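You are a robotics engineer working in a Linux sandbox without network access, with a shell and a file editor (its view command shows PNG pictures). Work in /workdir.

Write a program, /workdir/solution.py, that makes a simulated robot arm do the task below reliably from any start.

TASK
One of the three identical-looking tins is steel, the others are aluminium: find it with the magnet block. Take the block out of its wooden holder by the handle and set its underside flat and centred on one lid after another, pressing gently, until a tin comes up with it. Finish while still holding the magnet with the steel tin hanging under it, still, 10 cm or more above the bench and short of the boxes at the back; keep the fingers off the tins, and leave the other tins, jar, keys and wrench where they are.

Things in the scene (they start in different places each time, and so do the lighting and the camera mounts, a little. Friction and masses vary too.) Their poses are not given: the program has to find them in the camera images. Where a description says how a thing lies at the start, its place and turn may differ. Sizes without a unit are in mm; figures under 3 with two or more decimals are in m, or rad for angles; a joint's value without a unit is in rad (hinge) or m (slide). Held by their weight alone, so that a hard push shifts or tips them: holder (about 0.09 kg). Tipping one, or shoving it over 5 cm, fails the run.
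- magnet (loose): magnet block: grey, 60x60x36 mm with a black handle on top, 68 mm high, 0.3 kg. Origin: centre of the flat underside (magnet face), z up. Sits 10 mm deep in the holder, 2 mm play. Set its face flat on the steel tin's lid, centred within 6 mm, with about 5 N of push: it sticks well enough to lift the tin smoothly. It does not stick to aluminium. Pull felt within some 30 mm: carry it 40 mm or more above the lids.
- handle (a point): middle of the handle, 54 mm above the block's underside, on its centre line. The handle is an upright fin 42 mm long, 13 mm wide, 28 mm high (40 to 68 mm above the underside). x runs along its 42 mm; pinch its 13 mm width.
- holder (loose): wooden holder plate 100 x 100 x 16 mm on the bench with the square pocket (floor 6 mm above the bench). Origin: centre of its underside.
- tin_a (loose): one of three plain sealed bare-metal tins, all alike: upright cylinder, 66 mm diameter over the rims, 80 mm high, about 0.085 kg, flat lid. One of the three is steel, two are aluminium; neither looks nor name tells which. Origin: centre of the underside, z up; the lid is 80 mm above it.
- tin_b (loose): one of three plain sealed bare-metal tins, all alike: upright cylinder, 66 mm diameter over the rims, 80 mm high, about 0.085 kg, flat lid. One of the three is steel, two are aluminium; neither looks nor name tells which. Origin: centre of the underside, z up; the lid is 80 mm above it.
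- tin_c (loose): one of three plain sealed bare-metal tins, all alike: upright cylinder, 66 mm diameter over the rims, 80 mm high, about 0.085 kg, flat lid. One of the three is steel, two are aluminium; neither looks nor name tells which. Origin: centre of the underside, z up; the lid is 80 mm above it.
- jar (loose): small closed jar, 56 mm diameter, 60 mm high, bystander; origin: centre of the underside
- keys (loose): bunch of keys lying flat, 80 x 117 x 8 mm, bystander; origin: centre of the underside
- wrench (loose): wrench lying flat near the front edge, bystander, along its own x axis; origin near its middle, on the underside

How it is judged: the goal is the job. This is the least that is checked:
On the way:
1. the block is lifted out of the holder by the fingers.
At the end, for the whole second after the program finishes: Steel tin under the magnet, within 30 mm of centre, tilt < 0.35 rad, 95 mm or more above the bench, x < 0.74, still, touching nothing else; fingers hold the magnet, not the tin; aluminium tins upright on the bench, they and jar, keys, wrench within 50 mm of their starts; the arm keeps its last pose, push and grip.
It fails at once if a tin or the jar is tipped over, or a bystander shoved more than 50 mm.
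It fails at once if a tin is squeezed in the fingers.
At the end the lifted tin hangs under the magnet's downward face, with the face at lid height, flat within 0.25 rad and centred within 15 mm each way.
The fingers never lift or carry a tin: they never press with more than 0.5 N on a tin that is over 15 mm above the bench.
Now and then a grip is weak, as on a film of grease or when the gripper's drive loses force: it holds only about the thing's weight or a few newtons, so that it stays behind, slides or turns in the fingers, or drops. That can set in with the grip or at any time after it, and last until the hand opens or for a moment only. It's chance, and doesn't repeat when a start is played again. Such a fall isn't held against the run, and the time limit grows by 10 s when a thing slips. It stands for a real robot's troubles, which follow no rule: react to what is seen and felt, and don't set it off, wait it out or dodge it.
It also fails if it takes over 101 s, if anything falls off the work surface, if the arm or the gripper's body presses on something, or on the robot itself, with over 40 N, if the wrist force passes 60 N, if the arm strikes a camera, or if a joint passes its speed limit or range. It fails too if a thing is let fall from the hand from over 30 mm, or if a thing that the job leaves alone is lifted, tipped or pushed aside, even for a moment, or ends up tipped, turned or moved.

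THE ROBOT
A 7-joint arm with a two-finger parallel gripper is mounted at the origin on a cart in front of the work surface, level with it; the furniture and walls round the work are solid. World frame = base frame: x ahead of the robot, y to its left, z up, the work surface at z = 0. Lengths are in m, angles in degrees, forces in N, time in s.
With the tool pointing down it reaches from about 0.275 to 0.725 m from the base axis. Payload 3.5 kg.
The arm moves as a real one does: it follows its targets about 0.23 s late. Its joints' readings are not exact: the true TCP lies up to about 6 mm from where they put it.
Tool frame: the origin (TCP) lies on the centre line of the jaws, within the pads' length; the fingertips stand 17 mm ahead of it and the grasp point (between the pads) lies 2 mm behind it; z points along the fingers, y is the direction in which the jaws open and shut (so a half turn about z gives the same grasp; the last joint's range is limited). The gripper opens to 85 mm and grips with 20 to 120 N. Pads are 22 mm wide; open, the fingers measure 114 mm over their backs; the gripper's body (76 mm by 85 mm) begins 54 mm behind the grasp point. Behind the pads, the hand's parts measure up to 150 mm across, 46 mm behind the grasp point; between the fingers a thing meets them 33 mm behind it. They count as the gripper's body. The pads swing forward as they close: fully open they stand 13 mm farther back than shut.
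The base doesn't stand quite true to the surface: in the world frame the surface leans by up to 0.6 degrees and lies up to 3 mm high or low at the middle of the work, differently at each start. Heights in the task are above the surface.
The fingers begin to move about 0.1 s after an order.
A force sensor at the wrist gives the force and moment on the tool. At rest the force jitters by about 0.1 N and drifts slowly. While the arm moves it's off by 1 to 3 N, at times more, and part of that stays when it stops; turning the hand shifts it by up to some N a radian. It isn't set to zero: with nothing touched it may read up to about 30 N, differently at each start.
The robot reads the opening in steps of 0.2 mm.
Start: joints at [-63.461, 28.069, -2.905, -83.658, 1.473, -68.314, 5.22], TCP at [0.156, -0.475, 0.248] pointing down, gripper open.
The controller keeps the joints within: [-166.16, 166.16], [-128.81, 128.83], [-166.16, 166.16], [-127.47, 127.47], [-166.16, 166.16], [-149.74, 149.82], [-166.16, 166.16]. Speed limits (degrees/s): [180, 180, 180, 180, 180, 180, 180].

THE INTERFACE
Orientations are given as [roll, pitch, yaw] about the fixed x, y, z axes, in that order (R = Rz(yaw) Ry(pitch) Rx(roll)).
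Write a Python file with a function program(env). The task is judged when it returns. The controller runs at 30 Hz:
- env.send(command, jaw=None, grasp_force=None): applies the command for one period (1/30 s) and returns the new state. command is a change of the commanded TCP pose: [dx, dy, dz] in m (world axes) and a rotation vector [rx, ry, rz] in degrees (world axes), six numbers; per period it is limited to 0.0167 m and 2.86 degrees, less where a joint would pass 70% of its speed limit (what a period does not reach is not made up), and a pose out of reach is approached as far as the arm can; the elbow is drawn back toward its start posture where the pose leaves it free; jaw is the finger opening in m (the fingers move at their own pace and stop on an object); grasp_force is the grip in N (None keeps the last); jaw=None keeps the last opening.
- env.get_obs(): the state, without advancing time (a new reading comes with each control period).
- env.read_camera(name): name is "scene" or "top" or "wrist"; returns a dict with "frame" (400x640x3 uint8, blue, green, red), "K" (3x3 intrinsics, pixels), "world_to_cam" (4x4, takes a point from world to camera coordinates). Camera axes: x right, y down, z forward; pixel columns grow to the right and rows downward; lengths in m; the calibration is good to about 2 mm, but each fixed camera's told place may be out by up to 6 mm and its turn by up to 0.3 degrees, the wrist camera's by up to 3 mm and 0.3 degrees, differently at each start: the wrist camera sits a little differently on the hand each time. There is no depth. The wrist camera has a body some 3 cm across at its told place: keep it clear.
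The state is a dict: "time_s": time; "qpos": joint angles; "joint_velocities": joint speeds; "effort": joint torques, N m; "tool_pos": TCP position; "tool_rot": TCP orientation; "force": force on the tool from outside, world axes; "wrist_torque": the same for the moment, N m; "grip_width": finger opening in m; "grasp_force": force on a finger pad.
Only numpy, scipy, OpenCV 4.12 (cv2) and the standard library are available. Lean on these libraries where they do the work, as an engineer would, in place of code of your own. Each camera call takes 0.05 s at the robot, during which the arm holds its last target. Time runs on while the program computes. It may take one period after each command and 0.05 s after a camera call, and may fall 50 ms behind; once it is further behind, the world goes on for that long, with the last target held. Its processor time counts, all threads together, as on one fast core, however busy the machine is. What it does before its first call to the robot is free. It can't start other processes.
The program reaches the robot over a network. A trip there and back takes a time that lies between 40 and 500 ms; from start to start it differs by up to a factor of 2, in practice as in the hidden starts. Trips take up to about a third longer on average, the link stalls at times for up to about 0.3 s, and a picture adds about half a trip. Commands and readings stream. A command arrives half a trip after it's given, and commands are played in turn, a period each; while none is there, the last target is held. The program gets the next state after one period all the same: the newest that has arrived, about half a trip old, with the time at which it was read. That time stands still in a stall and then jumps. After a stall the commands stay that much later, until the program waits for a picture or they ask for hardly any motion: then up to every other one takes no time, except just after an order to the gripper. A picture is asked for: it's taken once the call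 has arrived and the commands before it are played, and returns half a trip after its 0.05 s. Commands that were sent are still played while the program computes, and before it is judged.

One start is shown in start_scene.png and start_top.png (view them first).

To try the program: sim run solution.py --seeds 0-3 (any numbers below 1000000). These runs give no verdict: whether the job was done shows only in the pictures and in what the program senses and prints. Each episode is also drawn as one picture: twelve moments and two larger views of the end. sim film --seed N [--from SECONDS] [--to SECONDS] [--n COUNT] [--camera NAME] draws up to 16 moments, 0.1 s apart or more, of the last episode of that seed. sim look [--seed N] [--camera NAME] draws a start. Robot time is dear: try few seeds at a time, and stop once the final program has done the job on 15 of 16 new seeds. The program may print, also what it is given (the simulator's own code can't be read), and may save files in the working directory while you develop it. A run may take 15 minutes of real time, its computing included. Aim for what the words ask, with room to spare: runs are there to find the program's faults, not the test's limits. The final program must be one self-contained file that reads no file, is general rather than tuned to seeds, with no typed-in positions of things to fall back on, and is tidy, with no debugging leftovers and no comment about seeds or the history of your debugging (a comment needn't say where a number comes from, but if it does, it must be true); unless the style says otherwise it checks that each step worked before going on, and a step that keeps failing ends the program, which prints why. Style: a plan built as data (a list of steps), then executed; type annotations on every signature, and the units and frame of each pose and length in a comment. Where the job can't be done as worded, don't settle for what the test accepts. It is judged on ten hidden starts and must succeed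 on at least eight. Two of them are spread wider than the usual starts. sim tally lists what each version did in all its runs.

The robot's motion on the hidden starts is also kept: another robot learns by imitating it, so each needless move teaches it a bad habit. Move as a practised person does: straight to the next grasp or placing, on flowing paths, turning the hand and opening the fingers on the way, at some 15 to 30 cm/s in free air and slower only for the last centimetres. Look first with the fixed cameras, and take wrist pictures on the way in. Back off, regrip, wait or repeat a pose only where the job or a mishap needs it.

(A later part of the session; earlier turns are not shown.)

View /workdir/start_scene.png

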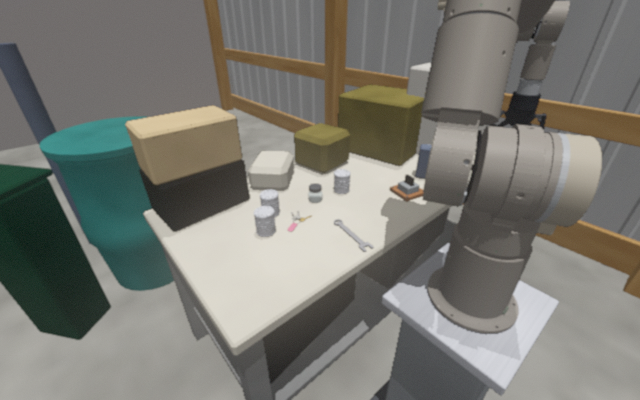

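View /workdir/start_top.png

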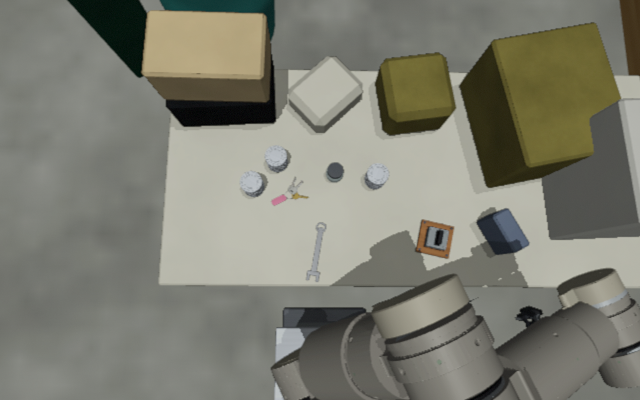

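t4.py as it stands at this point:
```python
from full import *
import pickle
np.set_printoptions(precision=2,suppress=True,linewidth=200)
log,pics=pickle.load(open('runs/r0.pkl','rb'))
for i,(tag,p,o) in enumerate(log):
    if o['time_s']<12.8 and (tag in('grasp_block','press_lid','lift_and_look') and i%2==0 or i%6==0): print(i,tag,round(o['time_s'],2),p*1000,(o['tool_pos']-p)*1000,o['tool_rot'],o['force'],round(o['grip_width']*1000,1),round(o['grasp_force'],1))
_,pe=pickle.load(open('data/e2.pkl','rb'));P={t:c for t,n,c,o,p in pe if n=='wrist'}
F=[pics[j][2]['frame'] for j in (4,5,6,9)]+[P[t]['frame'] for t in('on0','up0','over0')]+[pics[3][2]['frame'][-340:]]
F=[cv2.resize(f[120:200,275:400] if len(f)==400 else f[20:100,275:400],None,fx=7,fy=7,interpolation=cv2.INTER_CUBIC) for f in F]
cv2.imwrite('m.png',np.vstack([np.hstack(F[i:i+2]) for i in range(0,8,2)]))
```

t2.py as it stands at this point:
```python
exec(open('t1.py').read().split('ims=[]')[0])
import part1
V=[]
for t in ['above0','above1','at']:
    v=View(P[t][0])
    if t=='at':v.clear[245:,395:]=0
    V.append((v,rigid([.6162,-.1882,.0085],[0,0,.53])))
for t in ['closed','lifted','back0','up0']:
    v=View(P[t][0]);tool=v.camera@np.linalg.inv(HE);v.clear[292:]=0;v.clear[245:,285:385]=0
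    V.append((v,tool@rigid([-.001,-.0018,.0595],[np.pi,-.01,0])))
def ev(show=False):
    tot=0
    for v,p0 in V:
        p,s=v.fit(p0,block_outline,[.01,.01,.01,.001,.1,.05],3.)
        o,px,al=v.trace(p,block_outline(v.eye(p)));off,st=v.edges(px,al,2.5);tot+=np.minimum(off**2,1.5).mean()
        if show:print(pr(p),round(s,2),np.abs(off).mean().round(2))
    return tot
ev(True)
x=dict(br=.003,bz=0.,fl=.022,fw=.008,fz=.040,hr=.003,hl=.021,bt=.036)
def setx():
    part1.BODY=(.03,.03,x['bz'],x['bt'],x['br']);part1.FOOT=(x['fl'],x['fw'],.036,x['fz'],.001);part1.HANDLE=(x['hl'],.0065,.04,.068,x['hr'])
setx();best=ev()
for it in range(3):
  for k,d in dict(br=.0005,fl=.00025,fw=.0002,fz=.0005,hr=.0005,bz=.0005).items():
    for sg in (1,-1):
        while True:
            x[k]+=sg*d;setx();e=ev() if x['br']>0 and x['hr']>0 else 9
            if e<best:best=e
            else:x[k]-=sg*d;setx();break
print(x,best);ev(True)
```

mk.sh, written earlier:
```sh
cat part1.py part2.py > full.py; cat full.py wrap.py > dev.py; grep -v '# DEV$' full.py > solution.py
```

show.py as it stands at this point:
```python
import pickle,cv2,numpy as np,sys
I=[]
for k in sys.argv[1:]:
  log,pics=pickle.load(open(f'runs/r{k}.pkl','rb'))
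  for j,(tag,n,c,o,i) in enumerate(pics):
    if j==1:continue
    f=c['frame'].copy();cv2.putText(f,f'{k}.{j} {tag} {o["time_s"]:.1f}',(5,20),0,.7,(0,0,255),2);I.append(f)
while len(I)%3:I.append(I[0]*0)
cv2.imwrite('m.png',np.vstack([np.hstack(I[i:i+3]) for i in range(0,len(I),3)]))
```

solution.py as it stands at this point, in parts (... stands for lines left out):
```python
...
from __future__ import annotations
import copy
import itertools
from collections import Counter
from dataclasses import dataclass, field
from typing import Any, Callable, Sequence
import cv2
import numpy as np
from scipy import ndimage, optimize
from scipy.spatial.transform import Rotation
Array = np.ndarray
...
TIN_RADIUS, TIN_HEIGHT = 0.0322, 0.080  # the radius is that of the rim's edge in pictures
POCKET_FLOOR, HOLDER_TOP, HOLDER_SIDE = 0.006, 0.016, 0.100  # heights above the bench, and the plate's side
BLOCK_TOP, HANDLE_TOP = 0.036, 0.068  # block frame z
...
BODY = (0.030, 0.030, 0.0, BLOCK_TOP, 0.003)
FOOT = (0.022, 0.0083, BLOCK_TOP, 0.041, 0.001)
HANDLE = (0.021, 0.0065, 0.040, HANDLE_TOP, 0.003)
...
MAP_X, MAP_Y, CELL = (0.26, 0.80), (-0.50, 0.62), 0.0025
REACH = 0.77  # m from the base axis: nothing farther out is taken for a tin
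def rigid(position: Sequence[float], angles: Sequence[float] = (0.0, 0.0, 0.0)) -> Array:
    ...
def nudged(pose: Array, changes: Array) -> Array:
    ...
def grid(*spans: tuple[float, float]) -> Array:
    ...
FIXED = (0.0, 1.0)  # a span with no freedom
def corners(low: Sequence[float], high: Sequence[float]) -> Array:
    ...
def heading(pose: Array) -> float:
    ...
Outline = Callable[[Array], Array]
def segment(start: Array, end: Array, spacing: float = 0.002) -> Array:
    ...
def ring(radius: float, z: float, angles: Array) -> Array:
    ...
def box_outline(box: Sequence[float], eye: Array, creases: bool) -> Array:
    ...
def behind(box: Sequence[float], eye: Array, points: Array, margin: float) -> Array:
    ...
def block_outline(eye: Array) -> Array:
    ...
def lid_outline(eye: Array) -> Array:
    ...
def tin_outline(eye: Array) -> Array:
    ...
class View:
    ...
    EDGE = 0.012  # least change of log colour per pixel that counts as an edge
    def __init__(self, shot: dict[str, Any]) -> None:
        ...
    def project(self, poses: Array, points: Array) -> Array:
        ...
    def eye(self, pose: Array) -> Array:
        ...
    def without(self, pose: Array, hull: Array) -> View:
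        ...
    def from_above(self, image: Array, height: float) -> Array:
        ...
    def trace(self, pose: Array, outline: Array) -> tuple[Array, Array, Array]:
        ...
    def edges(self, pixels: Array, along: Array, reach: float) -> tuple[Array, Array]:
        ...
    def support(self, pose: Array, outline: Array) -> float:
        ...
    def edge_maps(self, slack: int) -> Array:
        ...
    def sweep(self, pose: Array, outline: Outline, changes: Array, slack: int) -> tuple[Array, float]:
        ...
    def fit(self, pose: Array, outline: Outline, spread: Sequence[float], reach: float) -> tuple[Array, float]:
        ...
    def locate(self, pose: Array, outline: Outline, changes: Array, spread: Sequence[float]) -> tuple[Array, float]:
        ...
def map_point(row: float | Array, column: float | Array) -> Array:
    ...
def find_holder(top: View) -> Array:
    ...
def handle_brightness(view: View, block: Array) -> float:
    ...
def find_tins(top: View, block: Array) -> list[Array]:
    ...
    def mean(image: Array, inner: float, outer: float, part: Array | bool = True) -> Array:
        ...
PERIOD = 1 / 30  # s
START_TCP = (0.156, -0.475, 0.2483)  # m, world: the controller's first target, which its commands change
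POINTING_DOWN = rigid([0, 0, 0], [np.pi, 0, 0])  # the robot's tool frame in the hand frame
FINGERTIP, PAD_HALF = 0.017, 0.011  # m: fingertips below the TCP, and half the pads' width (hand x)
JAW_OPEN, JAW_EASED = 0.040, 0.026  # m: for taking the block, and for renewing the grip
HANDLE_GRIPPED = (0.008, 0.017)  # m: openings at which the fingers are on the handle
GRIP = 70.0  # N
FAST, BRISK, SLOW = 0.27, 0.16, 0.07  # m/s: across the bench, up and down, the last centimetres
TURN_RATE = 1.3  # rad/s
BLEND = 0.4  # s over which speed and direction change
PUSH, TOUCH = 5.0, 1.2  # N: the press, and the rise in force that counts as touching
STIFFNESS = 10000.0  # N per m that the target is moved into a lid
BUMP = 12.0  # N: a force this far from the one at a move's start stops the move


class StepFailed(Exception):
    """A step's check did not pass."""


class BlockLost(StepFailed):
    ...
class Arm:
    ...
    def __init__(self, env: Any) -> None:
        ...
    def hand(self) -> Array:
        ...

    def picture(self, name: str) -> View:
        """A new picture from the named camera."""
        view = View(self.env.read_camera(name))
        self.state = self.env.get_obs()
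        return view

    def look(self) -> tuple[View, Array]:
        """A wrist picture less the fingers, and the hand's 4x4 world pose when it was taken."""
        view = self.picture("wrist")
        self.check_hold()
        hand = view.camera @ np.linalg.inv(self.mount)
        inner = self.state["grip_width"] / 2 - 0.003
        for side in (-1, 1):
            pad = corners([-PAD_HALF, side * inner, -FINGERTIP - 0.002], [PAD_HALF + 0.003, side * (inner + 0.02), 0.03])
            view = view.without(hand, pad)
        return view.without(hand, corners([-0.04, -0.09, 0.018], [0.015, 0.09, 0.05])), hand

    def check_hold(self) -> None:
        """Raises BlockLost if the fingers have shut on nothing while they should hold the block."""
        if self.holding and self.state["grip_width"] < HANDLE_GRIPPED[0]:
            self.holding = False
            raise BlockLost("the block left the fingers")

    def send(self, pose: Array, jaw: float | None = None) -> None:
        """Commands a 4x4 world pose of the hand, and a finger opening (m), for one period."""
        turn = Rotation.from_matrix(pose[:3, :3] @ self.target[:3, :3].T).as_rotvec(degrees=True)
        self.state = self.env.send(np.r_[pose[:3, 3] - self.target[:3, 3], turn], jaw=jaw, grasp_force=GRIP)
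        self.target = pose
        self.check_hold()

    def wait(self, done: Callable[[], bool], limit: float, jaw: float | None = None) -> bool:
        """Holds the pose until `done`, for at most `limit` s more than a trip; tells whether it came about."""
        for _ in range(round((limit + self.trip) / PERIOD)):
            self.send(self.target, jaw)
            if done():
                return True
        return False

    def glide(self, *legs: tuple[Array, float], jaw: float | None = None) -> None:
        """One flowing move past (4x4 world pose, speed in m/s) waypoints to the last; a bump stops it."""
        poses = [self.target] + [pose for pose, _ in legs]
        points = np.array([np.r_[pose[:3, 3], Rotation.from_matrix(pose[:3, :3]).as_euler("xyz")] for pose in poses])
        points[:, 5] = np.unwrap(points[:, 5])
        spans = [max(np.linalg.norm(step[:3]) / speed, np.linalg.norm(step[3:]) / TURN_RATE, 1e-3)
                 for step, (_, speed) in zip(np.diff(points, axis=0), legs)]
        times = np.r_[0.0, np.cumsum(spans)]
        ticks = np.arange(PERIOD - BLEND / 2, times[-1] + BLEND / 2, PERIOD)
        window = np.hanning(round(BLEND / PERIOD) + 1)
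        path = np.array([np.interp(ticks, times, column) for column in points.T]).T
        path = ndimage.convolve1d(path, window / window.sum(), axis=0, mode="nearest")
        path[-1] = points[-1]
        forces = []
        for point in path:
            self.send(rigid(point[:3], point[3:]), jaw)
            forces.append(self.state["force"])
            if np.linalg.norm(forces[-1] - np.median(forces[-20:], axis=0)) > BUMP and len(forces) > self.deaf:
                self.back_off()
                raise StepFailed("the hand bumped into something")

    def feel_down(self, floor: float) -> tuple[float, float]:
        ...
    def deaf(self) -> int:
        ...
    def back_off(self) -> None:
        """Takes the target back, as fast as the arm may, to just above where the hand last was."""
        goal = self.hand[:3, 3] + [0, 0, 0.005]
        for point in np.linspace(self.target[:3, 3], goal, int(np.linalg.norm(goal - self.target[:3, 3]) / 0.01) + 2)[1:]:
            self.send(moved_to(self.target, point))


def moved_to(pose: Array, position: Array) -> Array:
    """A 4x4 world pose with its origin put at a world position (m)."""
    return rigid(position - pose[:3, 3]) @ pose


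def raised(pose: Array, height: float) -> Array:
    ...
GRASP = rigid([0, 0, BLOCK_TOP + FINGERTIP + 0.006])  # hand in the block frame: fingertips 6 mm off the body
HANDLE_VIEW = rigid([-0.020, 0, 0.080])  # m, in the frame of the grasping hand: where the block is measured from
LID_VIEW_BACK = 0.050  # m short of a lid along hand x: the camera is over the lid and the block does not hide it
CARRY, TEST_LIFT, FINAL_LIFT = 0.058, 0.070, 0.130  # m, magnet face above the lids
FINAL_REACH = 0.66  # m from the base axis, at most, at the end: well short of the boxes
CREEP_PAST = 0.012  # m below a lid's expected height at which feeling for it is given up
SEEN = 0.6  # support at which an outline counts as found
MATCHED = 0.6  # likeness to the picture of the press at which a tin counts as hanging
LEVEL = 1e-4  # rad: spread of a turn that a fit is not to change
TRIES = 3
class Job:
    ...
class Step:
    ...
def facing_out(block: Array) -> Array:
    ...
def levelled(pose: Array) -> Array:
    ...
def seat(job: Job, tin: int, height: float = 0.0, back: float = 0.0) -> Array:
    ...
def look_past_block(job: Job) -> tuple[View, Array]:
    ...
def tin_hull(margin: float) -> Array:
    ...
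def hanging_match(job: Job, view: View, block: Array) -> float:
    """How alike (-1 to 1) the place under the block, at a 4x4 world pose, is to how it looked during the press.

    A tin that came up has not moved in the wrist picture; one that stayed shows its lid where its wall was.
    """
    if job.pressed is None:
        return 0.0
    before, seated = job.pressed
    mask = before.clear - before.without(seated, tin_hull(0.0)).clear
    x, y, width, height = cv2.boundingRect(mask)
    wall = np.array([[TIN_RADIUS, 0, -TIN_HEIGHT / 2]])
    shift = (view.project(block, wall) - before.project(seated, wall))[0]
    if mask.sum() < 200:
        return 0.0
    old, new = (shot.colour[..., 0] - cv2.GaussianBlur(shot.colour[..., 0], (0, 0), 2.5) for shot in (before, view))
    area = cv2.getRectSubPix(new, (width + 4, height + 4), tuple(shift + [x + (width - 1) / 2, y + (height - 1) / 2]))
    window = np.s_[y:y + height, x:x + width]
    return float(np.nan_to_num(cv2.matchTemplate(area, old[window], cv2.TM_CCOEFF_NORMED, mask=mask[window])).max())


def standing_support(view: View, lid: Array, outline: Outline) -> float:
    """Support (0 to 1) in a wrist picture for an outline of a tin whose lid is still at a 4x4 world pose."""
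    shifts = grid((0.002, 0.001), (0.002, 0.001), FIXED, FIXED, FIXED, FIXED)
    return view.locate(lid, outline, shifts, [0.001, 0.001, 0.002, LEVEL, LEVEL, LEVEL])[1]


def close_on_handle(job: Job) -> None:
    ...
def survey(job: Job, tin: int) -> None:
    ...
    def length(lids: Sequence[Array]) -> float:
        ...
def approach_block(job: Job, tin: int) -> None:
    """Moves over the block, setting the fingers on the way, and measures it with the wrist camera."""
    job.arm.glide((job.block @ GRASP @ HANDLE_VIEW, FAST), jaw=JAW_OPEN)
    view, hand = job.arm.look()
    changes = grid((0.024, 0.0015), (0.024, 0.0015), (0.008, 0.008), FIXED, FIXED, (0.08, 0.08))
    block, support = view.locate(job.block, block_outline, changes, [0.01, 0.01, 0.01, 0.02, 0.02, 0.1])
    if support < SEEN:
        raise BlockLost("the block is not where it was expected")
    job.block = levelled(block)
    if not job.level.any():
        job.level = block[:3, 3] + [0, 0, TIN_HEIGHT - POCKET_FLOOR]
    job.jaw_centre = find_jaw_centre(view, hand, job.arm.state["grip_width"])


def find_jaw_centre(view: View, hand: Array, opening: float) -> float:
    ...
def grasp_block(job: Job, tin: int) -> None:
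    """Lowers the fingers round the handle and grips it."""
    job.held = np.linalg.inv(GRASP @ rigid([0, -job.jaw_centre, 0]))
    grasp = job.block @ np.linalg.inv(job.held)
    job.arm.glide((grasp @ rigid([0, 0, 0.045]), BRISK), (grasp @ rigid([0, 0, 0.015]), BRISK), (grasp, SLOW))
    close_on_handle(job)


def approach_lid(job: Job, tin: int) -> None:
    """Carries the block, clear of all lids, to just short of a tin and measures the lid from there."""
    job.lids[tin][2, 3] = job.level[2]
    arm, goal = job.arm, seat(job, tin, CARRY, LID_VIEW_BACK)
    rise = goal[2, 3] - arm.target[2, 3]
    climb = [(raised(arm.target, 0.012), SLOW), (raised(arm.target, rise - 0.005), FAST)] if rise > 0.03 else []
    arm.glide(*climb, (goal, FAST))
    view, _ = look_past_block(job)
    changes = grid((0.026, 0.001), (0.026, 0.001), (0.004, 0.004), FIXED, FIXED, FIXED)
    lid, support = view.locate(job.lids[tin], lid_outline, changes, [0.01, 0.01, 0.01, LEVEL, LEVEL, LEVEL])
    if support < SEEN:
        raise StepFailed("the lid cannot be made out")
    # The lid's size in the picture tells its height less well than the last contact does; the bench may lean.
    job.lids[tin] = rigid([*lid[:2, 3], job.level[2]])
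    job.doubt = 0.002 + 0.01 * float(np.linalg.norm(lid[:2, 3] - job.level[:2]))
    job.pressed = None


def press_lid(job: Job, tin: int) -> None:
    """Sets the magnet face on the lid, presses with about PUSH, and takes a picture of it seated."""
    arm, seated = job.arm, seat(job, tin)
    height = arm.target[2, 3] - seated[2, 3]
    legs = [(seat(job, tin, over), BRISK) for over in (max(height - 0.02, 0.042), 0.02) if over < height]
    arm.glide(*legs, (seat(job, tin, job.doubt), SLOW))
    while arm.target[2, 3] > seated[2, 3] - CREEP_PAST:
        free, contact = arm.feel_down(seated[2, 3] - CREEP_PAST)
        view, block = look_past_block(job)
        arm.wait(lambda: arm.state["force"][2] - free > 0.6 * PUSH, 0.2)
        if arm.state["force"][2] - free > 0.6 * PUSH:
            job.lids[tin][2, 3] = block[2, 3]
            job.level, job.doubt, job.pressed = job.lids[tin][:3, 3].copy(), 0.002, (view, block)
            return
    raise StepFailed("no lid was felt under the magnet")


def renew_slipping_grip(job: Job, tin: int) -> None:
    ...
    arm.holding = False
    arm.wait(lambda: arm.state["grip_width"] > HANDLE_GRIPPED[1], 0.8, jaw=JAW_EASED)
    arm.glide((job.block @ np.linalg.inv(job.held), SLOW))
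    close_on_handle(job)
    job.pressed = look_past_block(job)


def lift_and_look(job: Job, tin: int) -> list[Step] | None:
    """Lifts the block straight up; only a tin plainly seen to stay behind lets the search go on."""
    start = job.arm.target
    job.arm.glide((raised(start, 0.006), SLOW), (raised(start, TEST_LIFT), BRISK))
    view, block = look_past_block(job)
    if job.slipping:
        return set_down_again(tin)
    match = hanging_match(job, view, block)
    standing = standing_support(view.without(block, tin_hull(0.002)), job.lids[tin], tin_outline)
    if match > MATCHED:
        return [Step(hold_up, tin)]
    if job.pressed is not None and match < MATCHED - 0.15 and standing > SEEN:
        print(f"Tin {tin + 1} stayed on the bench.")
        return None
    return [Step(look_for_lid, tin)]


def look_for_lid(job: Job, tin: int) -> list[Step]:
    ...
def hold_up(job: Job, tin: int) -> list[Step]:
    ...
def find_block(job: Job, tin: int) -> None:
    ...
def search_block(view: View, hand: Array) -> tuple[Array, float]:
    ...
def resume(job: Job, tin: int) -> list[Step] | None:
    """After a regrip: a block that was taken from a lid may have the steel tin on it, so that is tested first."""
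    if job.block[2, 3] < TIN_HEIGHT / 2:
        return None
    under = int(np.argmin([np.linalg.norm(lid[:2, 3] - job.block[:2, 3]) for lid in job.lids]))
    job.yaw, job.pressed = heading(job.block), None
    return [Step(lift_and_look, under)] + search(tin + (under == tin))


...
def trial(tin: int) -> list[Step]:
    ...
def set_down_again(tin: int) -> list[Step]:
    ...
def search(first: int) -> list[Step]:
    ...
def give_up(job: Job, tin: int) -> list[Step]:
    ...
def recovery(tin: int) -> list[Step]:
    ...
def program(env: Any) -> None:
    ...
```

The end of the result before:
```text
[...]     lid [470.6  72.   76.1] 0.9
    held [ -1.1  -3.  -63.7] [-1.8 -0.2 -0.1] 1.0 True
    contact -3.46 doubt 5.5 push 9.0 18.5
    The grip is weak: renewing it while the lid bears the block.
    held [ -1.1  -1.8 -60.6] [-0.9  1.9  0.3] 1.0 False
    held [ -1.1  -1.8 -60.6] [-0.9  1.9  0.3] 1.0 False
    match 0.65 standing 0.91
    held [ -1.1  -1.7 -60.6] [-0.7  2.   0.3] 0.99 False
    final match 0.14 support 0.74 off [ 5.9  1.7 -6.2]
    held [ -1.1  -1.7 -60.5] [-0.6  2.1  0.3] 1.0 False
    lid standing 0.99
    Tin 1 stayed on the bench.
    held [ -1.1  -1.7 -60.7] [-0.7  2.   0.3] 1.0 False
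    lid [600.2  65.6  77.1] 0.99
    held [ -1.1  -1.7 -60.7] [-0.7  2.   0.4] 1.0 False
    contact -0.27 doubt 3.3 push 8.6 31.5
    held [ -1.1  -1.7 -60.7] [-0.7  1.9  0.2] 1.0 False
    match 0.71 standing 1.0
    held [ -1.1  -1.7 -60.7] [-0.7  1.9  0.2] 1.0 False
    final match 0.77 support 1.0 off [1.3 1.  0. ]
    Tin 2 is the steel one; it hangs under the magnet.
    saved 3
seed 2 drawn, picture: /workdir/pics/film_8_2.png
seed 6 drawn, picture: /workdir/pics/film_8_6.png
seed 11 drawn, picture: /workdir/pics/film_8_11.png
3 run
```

```bash
cd /workdir; python3 show.py 3; cp m.png m2.png; cat > t4.py <<'E'
from full import *
import pickle,sys
np.set_printoptions(precision=2,suppress=True,linewidth=200)
log,pics=pickle.load(open(f'runs/r{sys.argv[1]}.pkl','rb'))
for i,(tag,p,o) in enumerate(log):
    if float(sys.argv[2])<o['time_s']<float(sys.argv[3]) and i%int(sys.argv[4])==0: print(i,tag,round(o['time_s'],2),p*1000,(o['tool_pos']-p)*1000,o['tool_rot'],o['force'],round(o['grip_width']*1000,1),round(o['grasp_force'],1))
E
python3 t4.py 3 4 20 5
```

View /workdir/m2.png

```text
75 grasp_block 4.07 [ 442.47 -282.59   72.31] [-13.28   6.28  56.15] [-178.22    1.05  -32.57] [-12.59   8.12 -11.49] 40.0 0.0
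80 grasp_block 4.22 [ 442.48 -282.38   69.48] [-9.51  3.15 53.53] [-177.57    1.44  -32.62] [-13.55   9.44  -9.84] 40.0 0.0
85 grasp_block 4.41 [ 442.48 -282.38   69.46] [-2.39 -0.92 37.52] [-176.7     1.82  -32.71] [-12.44   8.29 -10.18] 40.0 0.0
90 grasp_block 4.54 [ 442.48 -282.38   69.46] [-0.21 -0.29 20.63] [-176.34    2.08  -32.69] [-12.99   9.49 -10.97] 40.0 0.0
95 grasp_block 4.72 [ 442.48 -282.38   69.46] [ 0.41 -0.67  7.04] [-176.28    2.05  -32.77] [-13.09   8.71 -10.95] 40.0 0.0
100 grasp_block 4.88 [ 442.48 -282.38   69.46] [ 0.41 -0.07  1.93] [-176.28    2.04  -32.73] [-12.77   8.79 -10.79] 35.4 0.0
105 grasp_block 5.07 [ 442.48 -282.38   69.46] [ 0.07 -0.55  1.39] [-176.38    1.98  -32.75] [-13.66   6.62   0.57] 11.6 67.9
110 approach_lid 5.22 [ 442.48 -282.38   70.54] [ 0.18 -0.62  0.33] [-176.36    1.95  -32.75] [-13.57   9.96   4.7 ] 11.5 70.5
115 approach_lid 5.4 [ 442.48 -282.38   81.65] [  0.23  -0.58 -10.81] [-176.36    1.94  -32.75] [-14.55  10.17   5.73] 11.5 70.7
120 approach_lid 5.57 [ 442.48 -282.38  116.3 ] [  0.32  -0.65 -45.47] [-176.36    1.91  -32.77] [-15.12  10.56   6.42] 11.5 70.9
125 approach_lid 5.72 [ 442.48 -282.28  161.05] [  0.34  -0.77 -90.21] [-176.36    1.91  -32.77] [-14.89  10.28   5.94] 11.5 70.9
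130 approach_lid 5.9 [ 442.37 -271.47  192.74] [   0.08  -11.49 -121.65] [-176.36    1.98  -32.75] [-12.56   7.03  -7.13] 11.5 68.1
135 approach_lid 6.03 [ 442.4  -276.26  144.13] [ -1.85  -4.13 -69.23] [-176.26    2.48  -32.73] [-13.31   9.05 -15.79] 11.5 67.9
140 approach_lid 6.23 [ 442.44 -281.04   95.53] [-0.37 -0.82 15.9 ] [-176.3     2.24  -32.67] [-12.83   8.32 -14.68] 11.5 67.9
145 approach_lid 6.33 [ 442.45 -282.96   76.24] [-0.03  0.83 57.48] [-176.31    2.17  -32.65] [-12.29   8.06 -14.31] 11.5 67.9
150 approach_lid 6.58 [ 442.45 -282.96   81.6 ] [ 3.19  5.41 95.68] [-176.36    1.34  -30.29] [-12.31   9.19  -9.72] 11.5 68.0
155 approach_lid 6.73 [ 442.45 -282.96  106.39] [ 2.42  6.81 41.66] [-176.3     1.74  -29.25] [-12.37   9.95 -13.38] 11.5 68.0
160 approach_lid 6.91 [ 442.45 -282.96  149.8 ] [  1.91   4.51 -48.21] [-176.3     2.08  -28.88] [-11.48   7.67 -14.57] 11.5 68.0
165 approach_lid 7.06 [ 442.39 -276.98  187.72] [   0.01   -2.82 -106.19] [-176.36    2.33  -28.81] [-13.16   9.15 -15.03] 11.5 68.0
170 approach_lid 7.23 [ 442.08 -246.93  197.11] [  -0.29  -34.8  -114.6 ] [-176.43    2.17  -28.91] [-12.91   8.9  -15.43] 11.5 68.0
175 approach_lid 7.41 [ 441.69 -209.5   197.74] [  0.07 -73.16 -91.37] [-176.44    2.15  -28.93] [-13.22   8.45 -15.08] 11.5 68.0
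180 approach_lid 7.58 [ 441.3  -172.04  198.35] [   1.17 -111.34  -52.87] [-176.47    1.97  -28.86] [-13.3    9.09 -13.85] 11.5 68.0
185 approach_lid 7.72 [ 440.91 -134.59  198.95] [   1.22 -144.63  -20.87] [-176.55    1.66  -26.95] [-12.89   7.01 -12.65] 11.5 68.0
190 approach_lid 7.88 [440.52 -97.13 199.56] [   3.34 -159.4    -4.92] [-176.82    1.28  -19.43] [-12.46   7.71 -12.61] 11.5 68.0
195 approach_lid 8.07 [440.13 -59.68 200.17] [   2.35 -155.9    -1.01] [-177.24    1.28   -6.47] [-12.91   8.7  -13.78] 11.5 68.0
200 approach_lid 8.23 [439.75 -22.22 200.78] [   2.56 -158.21   -0.19] [-177.67    1.06    5.08] [-12.19   9.21 -13.3 ] 11.5 68.0
205 approach_lid 8.4 [439.39  12.38 201.34] [   2.68 -155.5     0.14] [-178.14    0.82   17.42] [-12.06   9.91 -13.52] 11.5 68.0
210 approach_lid 8.54 [439.26  24.82 201.54] [   2.6  -136.19    0.58] [-178.54    0.61   27.95] [-12.     9.44 -14.13] 11.5 68.0
215 press_lid 9.41 [439.43  25.31 201.48] [ 0.78 -2.27  2.22] [179.79  -0.06  72.46] [-12.87  11.92 -13.56] 11.5 68.0
220 press_lid 9.61 [445.09  34.94 199.21] [ -5.21 -10.62   2.96] [179.93  -0.01  72.88] [-12.67  11.75 -13.42] 11.5 68.0
225 press_lid 9.75 [457.76  56.45 194.03] [-17.94 -31.79   7.86] [179.95   0.    72.97] [-12.66  11.96 -13.22] 11.5 68.0
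230 press_lid 9.95 [466.75  71.7  182.08] [-27.9  -46.23  18.47] [-179.89    0.11   73.  ] [-13.4   11.34 -13.2 ] 11.5 68.0
235 press_lid 10.09 [467.81  73.5  163.8 ] [-24.46 -42.39  36.12] [179.96   0.02  72.98] [-12.41  10.91 -12.64] 11.5 68.0
240 press_lid 10.24 [467.81  73.5  154.83] [-16.09 -26.94  41.48] [-179.95   -0.11   72.97] [-12.33  11.78 -13.4 ] 11.5 68.0
245 press_lid 10.44 [467.81  73.5  153.67] [-4.27 -7.   31.82] [-179.94   -0.06   73.16] [-12.29  12.87 -12.53] 11.5 68.0
250 press_lid 10.6 [467.81  73.5  153.44] [-0.5  -1.66 17.13] [-179.95   -0.02   73.07] [-12.24  11.78 -13.71] 11.5 68.0
255 press_lid 10.71 [467.81  73.5  153.22] [ 0.74 -1.15  9.4 ] [179.96   0.05  73.06] [-12.51  11.91 -13.89] 11.5 68.0
260 press_lid 10.93 [467.81  73.5  153.  ] [-0.57 -0.65  1.84] [-179.93    0.09   73.03] [-12.61  11.62 -13.46] 11.5 68.0
265 press_lid 11.1 [467.81  73.5  152.77] [-0.23 -0.29  1.02] [-179.97    0.04   73.03] [-12.57  11.63 -13.37] 11.5 68.0
270 press_lid 11.26 [467.81  73.5  152.55] [ 0.11 -0.05  0.9 ] [-179.99    0.01   73.03] [-12.4   11.47 -13.45] 11.5 68.0
275 press_lid 11.45 [467.81  73.5  152.32] [0.22 0.05 0.74] [-180.      0.     73.04] [-12.5   11.54 -13.41] 11.5 68.0
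280 press_lid 11.62 [467.81  73.5  152.1 ] [0.32 0.1  0.71] [179.99  -0.01  73.04] [-12.44  11.7  -13.54] 11.5 68.0
285 press_lid 11.78 [467.81  73.5  151.88] [0.4  0.13 0.72] [179.98  -0.01  73.04] [-12.38  11.58 -13.27] 11.5 68.0
290 press_lid 11.93 [467.81  73.5  151.65] [0.47 0.16 0.73] [179.97  -0.02  73.04] [-12.56  11.67 -13.49] 11.5 68.0
295 press_lid 12.05 [467.81  73.5  151.43] [0.52 0.18 0.79] [179.97  -0.02  73.04] [-12.37  11.76 -13.44] 11.5 68.0
300 press_lid 12.28 [467.81  73.5  151.2 ] [0.35 0.12 0.71] [179.99  -0.01  73.04] [-12.64  11.59 -13.44] 11.5 68.0
305 press_lid 12.44 [467.81  73.5  150.98] [0.31 0.1  0.72] [180.    -0.    73.04] [-12.34  11.69 -13.45] 11.5 68.0
310 press_lid 12.59 [467.81  73.5  150.76] [0.28 0.09 0.74] [180.    -0.    73.04] [-12.49  11.7  -13.23] 11.5 68.0
315 press_lid 12.77 [467.81  73.5  150.53] [0.27 0.09 0.73] [-180.      0.     73.04] [-12.37  11.61 -13.53] 11.5 68.0
320 press_lid 12.93 [467.81  73.5  150.31] [0.26 0.08 0.74] [-180.      0.     73.04] [-12.55  11.73 -13.51] 11.5 68.0
325 press_lid 13.11 [467.81  73.5  150.09] [0.25 0.08 0.72] [-180.      0.     73.04] [-12.46  11.79 -13.37] 11.5 68.0
330 press_lid 13.28 [467.81  73.5  149.86] [0.25 0.08 0.73] [-180.      0.     73.04] [-12.52  11.8  -13.36] 11.5 68.0
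335 press_lid 13.44 [467.81  73.5  149.64] [0.25 0.08 0.73] [-180.      0.     73.04] [-12.57  11.71 -13.57] 11.5 68.0
340 press_lid 13.62 [467.81  73.5  149.41] [0.23 0.09 0.76] [-179.99    0.     73.04] [-12.7  11.9 -13.6] 11.5 68.0
345 press_lid 13.75 [467.81  73.5  149.19] [0.23 0.06 0.82] [-179.99    0.01   73.04] [-12.59  11.69 -13.51] 11.5 68.0
350 press_lid 13.94 [467.81  73.5  148.97] [0.19 0.06 0.78] [-179.99    0.01   73.04] [-12.54  11.81 -13.57] 11.5 68.0
355 press_lid 14.1 [467.81  73.5  148.74] [0.16 0.05 0.8 ] [-179.98    0.01   73.04] [-12.65  11.72 -13.53] 11.5 68.0
360 press_lid 14.2 [467.81  73.5  148.52] [0.13 0.05 0.89] [-179.98    0.01   73.04] [-12.53  11.71 -13.39] 11.5 68.0
365 press_lid 14.4 [467.81  73.5  148.29] [0.08 0.03 0.84] [-179.97    0.02   73.04] [-12.69  11.76 -13.45] 11.5 68.0
370 press_lid 14.6 [467.81  73.5  148.07] [0.01 0.01 0.8 ] [-179.96    0.02   73.04] [-12.58  11.76 -13.41] 11.5 68.0
375 press_lid 14.77 [467.81  73.5  147.85] [0.1  0.03 0.8 ] [-179.97    0.02   73.04] [-12.58  11.82 -13.3 ] 11.5 68.0
380 press_lid 14.94 [467.81  73.5  147.62] [0.18 0.05 0.79] [-179.99    0.01   73.04] [-12.61  11.83 -13.07] 11.5 68.0
385 press_lid 15.1 [467.81  73.5  147.4 ] [0.22 0.06 0.8 ] [-179.99    0.01   73.04] [-12.57  11.97 -13.13] 11.5 68.0
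390 press_lid 15.11 [467.81  73.5  147.18] [0.22 0.06 1.01] [-179.99    0.01   73.04] [-12.55  11.8  -13.19] 11.5 68.0
395 press_lid 15.41 [467.81  73.5  146.95] [0.25 0.07 0.83] [-180.      0.     73.04] [-12.54  11.87 -13.18] 11.5 68.0
400 press_lid 15.61 [467.81  73.5  146.73] [0.25 0.07 0.84] [-180.      0.     73.04] [-12.55  11.86 -13.1 ] 11.5 68.0
405 press_lid 15.78 [467.81  73.5  146.5 ] [0.26 0.06 0.88] [-180.      0.     73.04] [-12.55  11.62 -13.32] 11.5 68.0
410 press_lid 15.87 [467.81  73.5  146.28] [0.26 0.06 0.98] [-180.      0.     73.04] [-12.51  11.75 -13.2 ] 11.5 68.0
415 press_lid 16.08 [467.81  73.5  146.06] [0.26 0.06 0.91] [-180.      0.     73.04] [-12.6   11.85 -13.1 ] 11.5 68.0
420 press_lid 16.26 [467.81  73.5  145.83] [0.26 0.07 0.9 ] [-180.      0.     73.04] [-12.47  11.67 -13.32] 11.5 68.0
425 press_lid 16.45 [467.81  73.5  145.61] [0.26 0.06 0.87] [-180.      0.     73.04] [-12.47  11.77 -13.39] 11.5 68.0
430 press_lid 16.62 [467.81  73.5  145.38] [0.26 0.06 0.87] [-180.      0.     73.04] [-12.65  11.88 -13.4 ] 11.5 68.0
435 press_lid 16.77 [467.81  73.5  145.16] [0.26 0.06 0.88] [-180.      0.     73.04] [-12.59  11.75 -13.31] 11.5 68.0
440 press_lid 16.93 [467.81  73.5  144.94] [0.26 0.07 0.91] [-180.      0.     73.04] [-12.69  11.79 -13.28] 11.5 68.0
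445 press_lid 17.12 [467.81  73.5  144.71] [0.26 0.06 0.87] [-180.      0.     73.04] [-12.61  11.68 -13.34] 11.5 68.0
450 press_lid 17.25 [467.81  73.5  144.49] [0.26 0.06 0.92] [-180.      0.     73.04] [-12.59  11.63 -13.46] 11.5 68.0
455 press_lid 17.45 [467.81  73.5  144.26] [0.26 0.06 0.87] [-180.      0.     73.04] [-12.68  11.45 -13.57] 11.5 68.0
460 press_lid 17.57 [467.81  73.5  144.04] [0.26 0.06 0.94] [-180.      0.     73.03] [-12.49  11.62 -13.43] 11.5 68.0
465 press_lid 17.73 [467.81  73.5  143.82] [0.27 0.06 0.96] [-180.      0.     73.03] [-12.46  11.59 -13.29] 11.5 68.0
470 press_lid 17.91 [467.81  73.5  144.18] [0.36 0.04 0.48] [179.99   0.    73.03] [-12.63  11.84 -11.28] 11.5 68.2
475 renew_slipping_grip 18.54 [467.81  73.5  144.18] [0.59 0.07 0.22] [179.95  -0.02  73.03] [-13.61  12.16  -4.39] 11.5 69.2
480 renew_slipping_grip 18.74 [467.81  73.5  144.18] [0.6  0.07 0.23] [179.95  -0.02  73.03] [-13.66  12.24  -5.17] 11.5 69.1
485 renew_slipping_grip 18.97 [467.81  73.5  144.18] [0.76 0.08 0.15] [179.92  -0.03  73.04] [-10.46  11.91 -11.01] 13.9 0.0
490 renew_slipping_grip 19.1 [467.98  73.38 143.79] [0.34 0.27 0.31] [179.97  -0.02  73.03] [-12.47  11.7  -10.58] 25.9 0.0
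495 renew_slipping_grip 19.3 [469.38  72.37 140.65] [-1.13  1.22  3.41] [179.97  -0.02  73.03] [-12.44  11.84 -10.42] 26.1 0.0
500 renew_slipping_grip 19.44 [469.82  72.05 139.66] [-1.34  1.62  4.52] [179.95  -0.03  73.04] [-12.49  11.86 -10.64] 26.1 0.0
505 renew_slipping_grip 19.63 [469.82  72.05 139.66] [-1.59  1.45  4.22] [180.     0.    73.03] [-12.46  11.7  -10.45] 26.1 0.0
510 renew_slipping_grip 19.76 [469.82  72.05 139.66] [-1.5   1.52  2.65] [-179.93    0.04   73.03] [-12.6   11.58 -10.59] 26.1 0.0
515 renew_slipping_grip 19.94 [469.82  72.05 139.66] [-0.44  0.85  0.36] [-179.94    0.03   72.93] [-12.45  11.49 -10.65] 17.6 0.0
```

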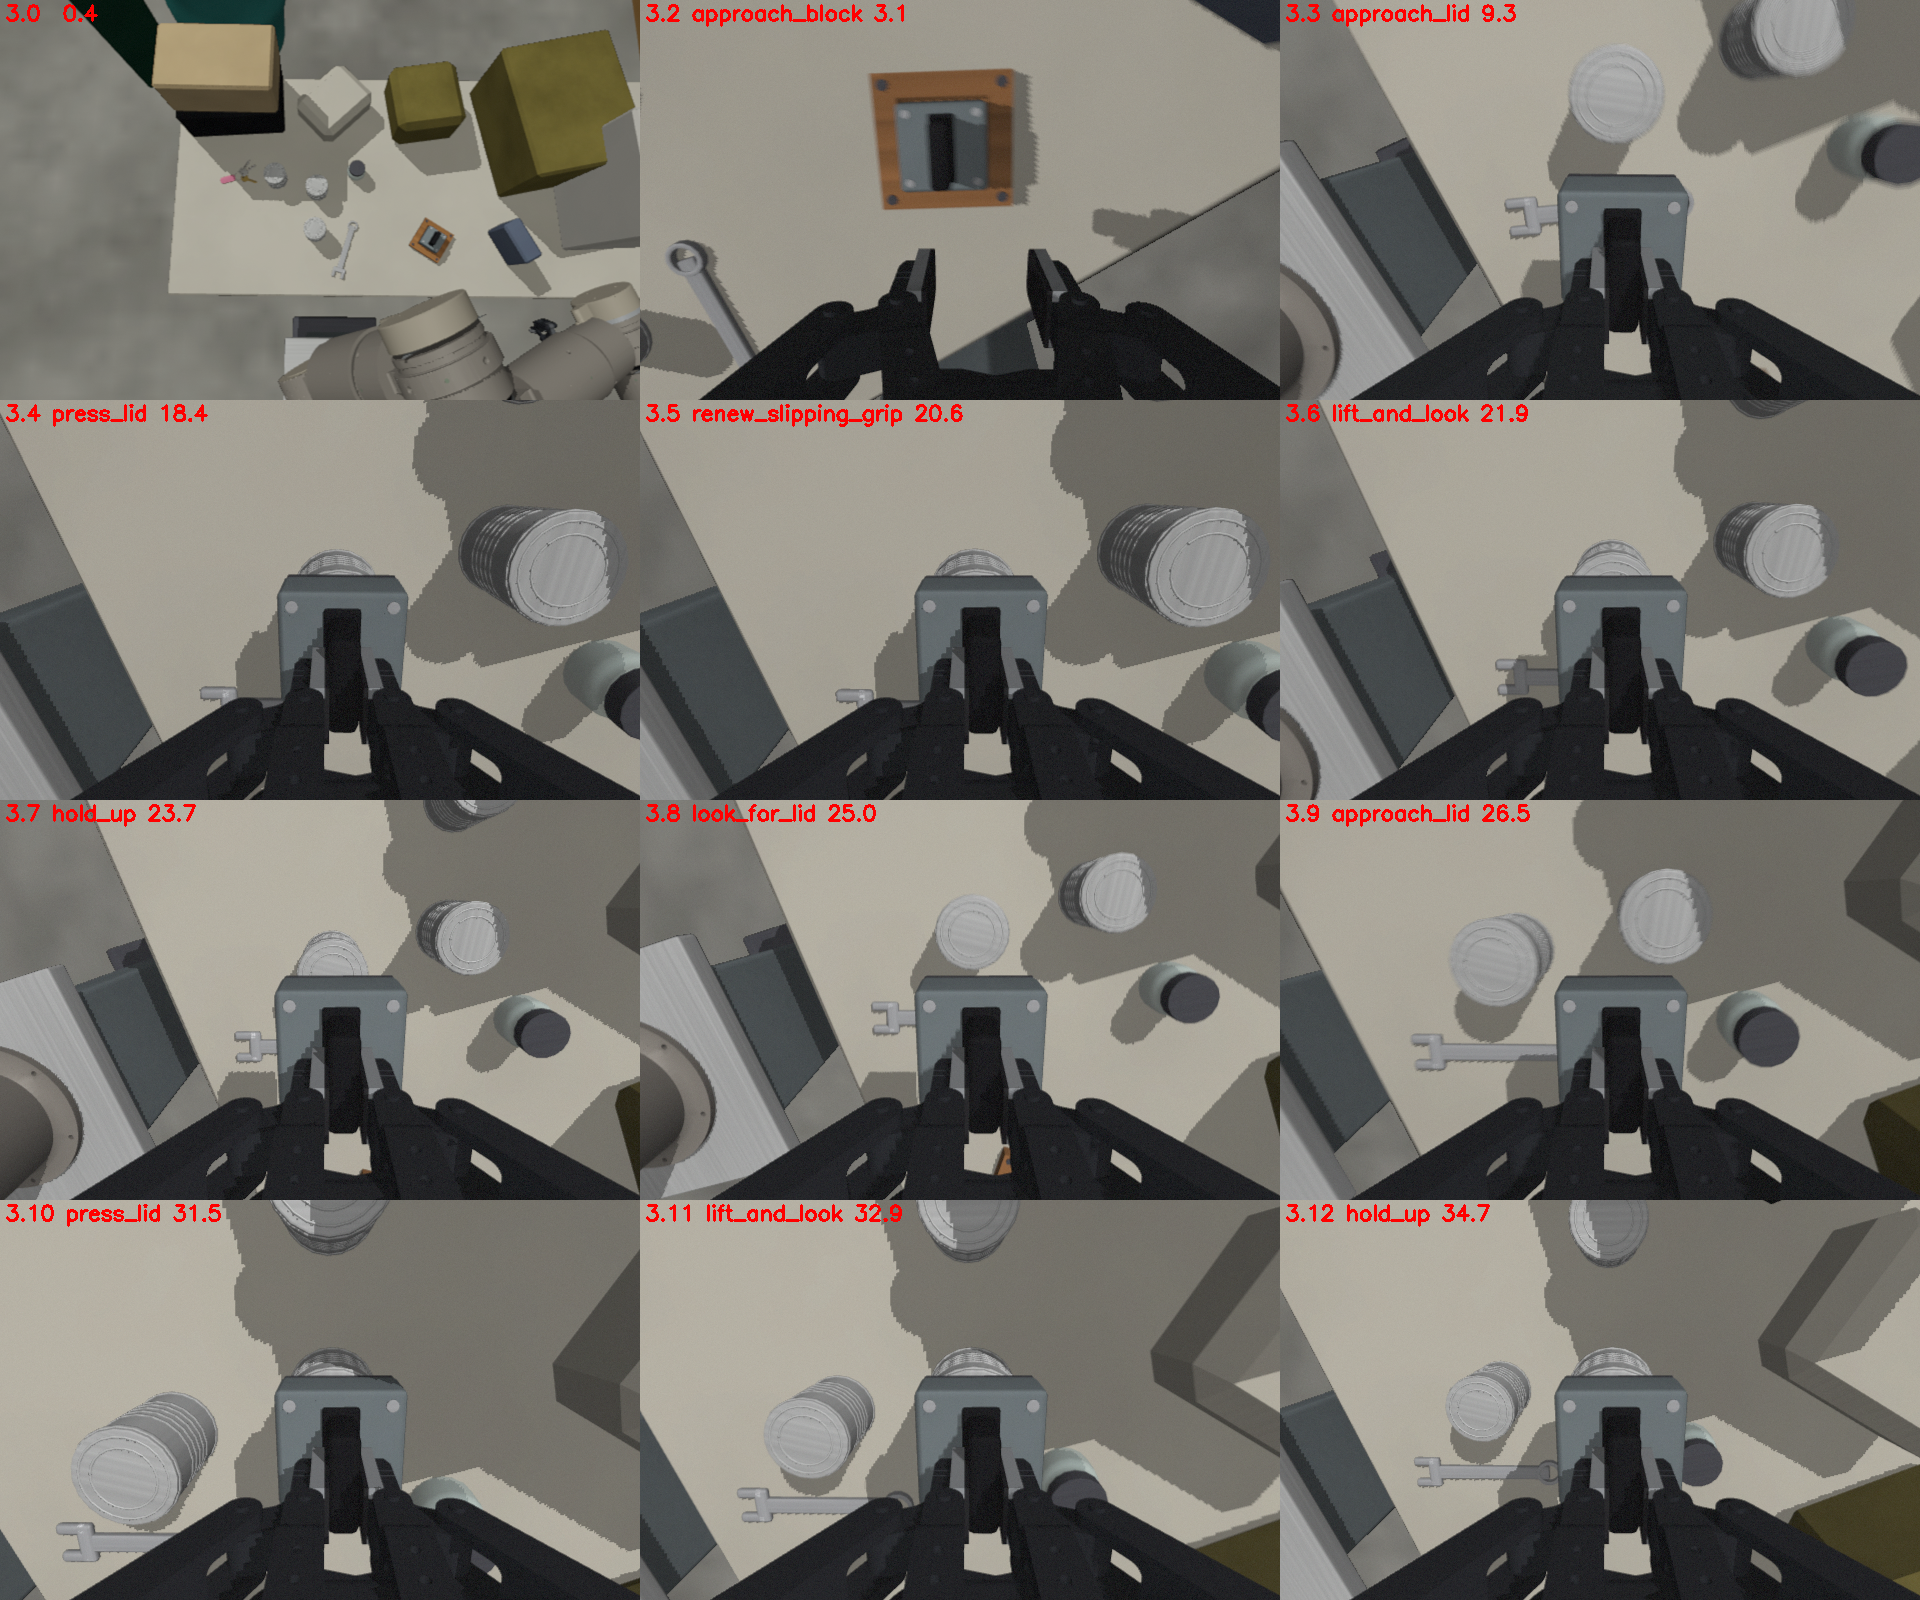

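```bash
cd /workdir; python3 - <<'E'
s=open('part2.py').read()
def rep(a,b):
    global s
    assert a in s,a
    s=s.replace(a,b)
def cut(a,b,new):
    global s
    i=s.index(a);j=s.index(b,i);s=s[:i]+new+s[j:]
rep('''    def look(self) -> tuple[View, Array]:
        """A wrist picture less the fingers, and the hand's 4x4 world pose when it was taken."""
''','''    def look(self) -> tuple[View, Array]:
        """A wrist picture less the fingers, and the hand's 4x4 world pose when it was taken."""
        for _ in range(round(SETTLE / PERIOD)):
            self.send(self.target)
''')
rep("BLEND = 0.4  # s over which speed and direction change\n","BLEND = 0.4  # s over which speed and direction change\nSETTLE = 0.27  # s for the lagging arm to slow down enough for a sharp picture\n")
rep("BUMP = 12.0  # N: a force this far from the one at a move's start stops the move","BUMP = 10.0  # N: a rise in upward force that stops a descent")
rep("STIFFNESS = 10000.0  # N per m that the target is moved into a lid\n","STIFFNESS = 10000.0  # N per m that the target is moved into a lid\nPRESS_DEPTH = 0.0002  # m: target below the place of first touch, for about PUSH\n")
rep('''jaw: float | None = None) -> None:
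        """One flowing move past (4x4 world pose, speed in m/s) waypoints to the last; a bump stops it."""''','''jaw: float | None = None, guarded: bool = False) -> None:
        """One flowing move past (4x4 world pose, speed in m/s) waypoints to the last; if guarded, a bump stops it."""''')
cut("        forces = []\n        for point in path","def moved_to",'''        free = self.state["force"][2]
        for point in path:
            self.send(rigid(point[:3], point[3:]), jaw)
            if guarded and self.state["force"][2] - free > BUMP:
                self.back_off()
                raise StepFailed("the hand bumped into something")

    def back_off(self) -> None:
        """Takes the target straight back to just above where the hand last was."""
        goal = self.hand[:3, 3] + [0, 0, 0.008]
        count = int(np.linalg.norm(goal - self.target[:3, 3]) / 0.01) + 1
        for point in np.linspace(self.target[:3, 3], goal, count + 1)[1:]:
            self.send(moved_to(self.target, point))

    def feel_down(self, floor: float, free: float | None) -> float:
        """Creeps down, to world z = `floor` m at most, until it touches, and holds the target that gives PUSH.

        Returns the upward force (N) that the sensor reads in free air; `free` is that force if already known.
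        """
        # The force goes on rising for a trip and the arm's lag after it is felt, which sets the speed.
        speed = float(np.clip(PUSH / STIFFNESS / (self.trip + 0.15), 0.001, 0.002))
        forces, heights = [self.state["force"][2]], [self.hand[2, 3]]
        while self.target[2, 3] > floor:
            self.send(raised(self.target, -speed * PERIOD))
            forces.append(self.state["force"][2])
            heights.append(self.hand[2, 3])
            if free is not None:
                if forces[-1] - free > FIRM:
                    break
            elif forces[-1] - np.median(forces[-24:]) > (FIRM if np.ptp(heights[-8:]) > 0.0015 else TOUCH):
                self.send(raised(self.target, heights[-1] - PRESS_DEPTH - self.target[2, 3]))
                break
        return float(np.median(forces[-24:])) if free is None else free


''')
rep("PUSH, TOUCH = 5.0, 1.2  # N: the press, and the rise in force that counts as touching","PUSH, FIRM = 5.0, 3.0  # N: the press aimed at, and the least that counts; also a touch while the arm still brakes\nTOUCH = 1.2  # N: the rise in force that counts as a touch at creeping speed")
rep("(grasp, SLOW))\n","(grasp, SLOW),\n                  guarded=True)\n")
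cut("    arm.glide(*legs, (seat(job, tin, job.doubt)","            job.lids[tin][2, 3] = block",'''    arm.glide(*legs, (seat(job, tin, job.doubt), SLOW), guarded=True)
    free = None
    while arm.target[2, 3] > seated[2, 3] - CREEP_PAST:
        free = arm.feel_down(seated[2, 3] - CREEP_PAST, free)
        view, block = look_past_block(job)
        print("contact", round((block[2, 3] - job.lids[tin][2, 3]) * 1000, 2), "z", round(block[2, 3] * 1000, 1), "doubt", round(job.doubt * 1000, 1), "push", round(arm.state["force"][2] - free, 1), round(arm.state["time_s"], 1))  # DEV
        if arm.state["force"][2] - free > FIRM:
''')
cut("    climb = [(raised(arm","    view, _ = look_past",'''    climb = []
    if rise > 0.03:  # straight out of the pocket, then turning on the way up
        turn = rigid([0, 0, 0], [0, 0, np.clip(heading(np.linalg.inv(arm.target) @ goal), -0.5, 0.5)])
        climb = [(raised(arm.target, 0.025), 1.4 * SLOW), (raised(arm.target, rise - 0.004) @ turn, FAST)]
    arm.glide(*climb, (goal, FAST))
''')
rep('''    block, support = view.locate(job.block, block_outline, changes, [0.01, 0.01, 0.01, 0.02, 0.02, 0.1])
''','''    tilt = 0.02 if job.level.any() else 0.002  # at the start the block stands level in its holder
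    block, support = view.locate(job.block, block_outline, changes, [0.01, 0.01, 0.01, tilt, tilt, 0.1])
''')
cut('    before, seated = job.pressed','def standing_support','''    before, seated = job.pressed
    wall = np.array([[TIN_RADIUS, 0, -TIN_HEIGHT / 2]])
    shift = (view.project(block, wall) - before.project(seated, wall))[0]
    # Only the top rim and the upper wall are compared: the bottom rim looks much like a lid's rim farther off.
    upper = tin_hull(0.0) * [1, 1, 0.55]
    mask = before.clear - before.without(seated, upper).clear
    if mask.sum() < 150:
        return 0.0
    old, new = (cv2.Sobel(shot.colour[..., 0], -1, 0, 1) for shot in (before, view))
    rows, columns = np.nonzero(cv2.erode(mask, np.ones((3, 3))))
    old = old[rows, columns]
    likeness = []
    for dx, dy in itertools.product((-1, 0, 1), (-1, -0.5, 0, 0.5, 1)):
        moved = ndimage.map_coordinates(new, [rows + shift[1] + dy, columns + shift[0] + dx], order=1)
        likeness.append(2 * old @ moved / (old @ old + moved @ moved))
    return float(max(likeness))


''')
open('part2.py','w').write(s)
E
sh mk.sh
cat > t5.py <<'E'
# offline: likeness of each lift picture to the press picture, and block pitch bias
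from full import *
import full,pickle,sys,types,io,contextlib
class FA:
    def __init__(s,pics):
        o=pics[1][3];s.state=o;s.mount=np.linalg.inv(Arm.hand.fget(s))@View(pics[1][2]).camera;s.target=None
    def send(s,*a):pass
    def check_hold(s):pass
    def picture(s,n):s.state=s.p[3];return View(s.p[2])
    look=Arm.look
if __name__=='__main__':
  for k in sys.argv[1:]:
    log,pics=pickle.load(open(f'runs/r{k}.pkl','rb'));a=FA(pics);job=Job(a);r=[]
    for j,p in enumerate(pics):
        if p[0] in('press_lid','renew_slipping_grip','lift_and_look','hold_up'):
            a.p=p
            with contextlib.redirect_stdout(io.StringIO()): v,b=look_past_block(job)
            if p[0][0] in 'pr': job.pressed=(v,b);lid=levelled(b)
            else: r.append((j,p[0][:4],round(hanging_match(job,v,b),2),round(standing_support(v.without(b,tin_hull(.002)),lid,tin_outline),2)))
    print(k,r)
E
python3 t5.py 1 2 3
cat > t2.py <<'E'
from t5 import *
np.set_printoptions(precision=2,suppress=True,linewidth=200)
V=[]
for k in (1,2,3):
    log,pics=pickle.load(open(f'runs/r{k}.pkl','rb'));a=FA(pics)
    for j,p in enumerate(pics):
        if p[0]=='hold_up' or (j==2 and k<3):
            a.p=p;v,h=a.look();b=h@(np.linalg.inv(GRASP) if j>2 else np.linalg.inv(GRASP@HANDLE_VIEW));b=rigid(b[:3,3],[0,0,heading(b)])
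            b,s=v.locate(b,block_outline,grid((.03,.001),(.03,.001),(.01,.005),FIXED,FIXED,(.1,.05)),[.01,.01,.01,LEVEL,LEVEL,.1]);V.append((v,b))
def ev(show=False):
    tot=0
    for v,p0 in V:
        p,s=v.fit(p0,block_outline,[.01,.01,.01,.003,.1 if show else .003,.05],3.)
        o,px,al=v.trace(p,block_outline(v.eye(p)));off,st=v.edges(px,al,2.5);tot+=np.minimum(off**2,1.5).mean()
        if show:print(p[:3,3]*1000,Rotation.from_matrix(p[:3,:3]).as_euler('xyz',degrees=True),round(s,2),np.abs(off).mean().round(2))
    return tot
ev(True)
x=dict(br=.003,bz=0.,fl=.022,fw=.0083,fz=.041,hr=.003,hl=.021,bt=.036)
def setx():
    full.BODY=(.03,.03,x['bz'],x['bt'],x['br']);full.FOOT=(x['fl'],x['fw'],.036,x['fz'],.001);full.HANDLE=(x['hl'],.0065,.04,.068,x['hr'])
setx();best=ev()
for it in range(3):
  for k,d in dict(br=.0005,fl=.00025,fw=.0002,hr=.0005,bz=.0005,bt=.0005).items():
    for sg in (1,-1):
        while True:
            x[k]+=sg*d;setx();e=ev() if x['br']>0 and x['hr']>0 else 9
            if e<best:best=e
            else:x[k]-=sg*d;setx();break
print(x,best);ev(True)
E
python3 t2.py
```

```text
1 [(5, 'lift', 0.97, 0.88), (6, 'hold', 0.98, 0.19)]
2 [(5, 'lift', 0.98, 0.78), (6, 'hold', 0.99, 0.32)]
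3 [(6, 'lift', -0.03, 0.96), (7, 'hold', 0.08, 0.97), (11, 'lift', 0.72, 0.96), (12, 'hold', 0.72, 0.28)]
[ 524.1  -222.64    6.76] [  0.03   1.1  -28.48] 0.99 0.2
[ 614.25 -131.35  211.36] [-0.03  1.4  81.36] 1.0 0.27
[ 455.71 -151.34   14.28] [  0.02   2.97 -13.15] 1.0 0.17
[536.29  37.47 217.41] [-0.01  2.05 85.75] 1.0 0.17
[470.95  70.62 210.05] [-0.14  1.98 73.13] 0.99 0.18
[600.08  65.71 209.78] [-0.17  1.98 72.95] 1.0 0.19
{'br': 0.0035, 'bz': -0.0005, 'fl': 0.02225, 'fw': 0.0083, 'fz': 0.041, 'hr': 0.003, 'hl': 0.021, 'bt': 0.034999999999999996} 0.564323477912144
[ 524.16 -222.68    8.36] [  0.03   1.27 -28.43] 0.99 0.18
[ 614.28 -131.    212.84] [-0.05  1.3  81.4 ] 1.0 0.26
[ 456.26 -151.41   15.67] [  0.14   1.72 -13.27] 0.93 0.36
[536.3   37.83 218.94] [-0.03  1.92 85.79] 1.0 0.15
[471.09  70.95 211.54] [-0.27  1.87 73.13] 0.99 0.16
[600.2   66.04 211.3 ] [-0.27  1.88 73.02] 1.0 0.15
```

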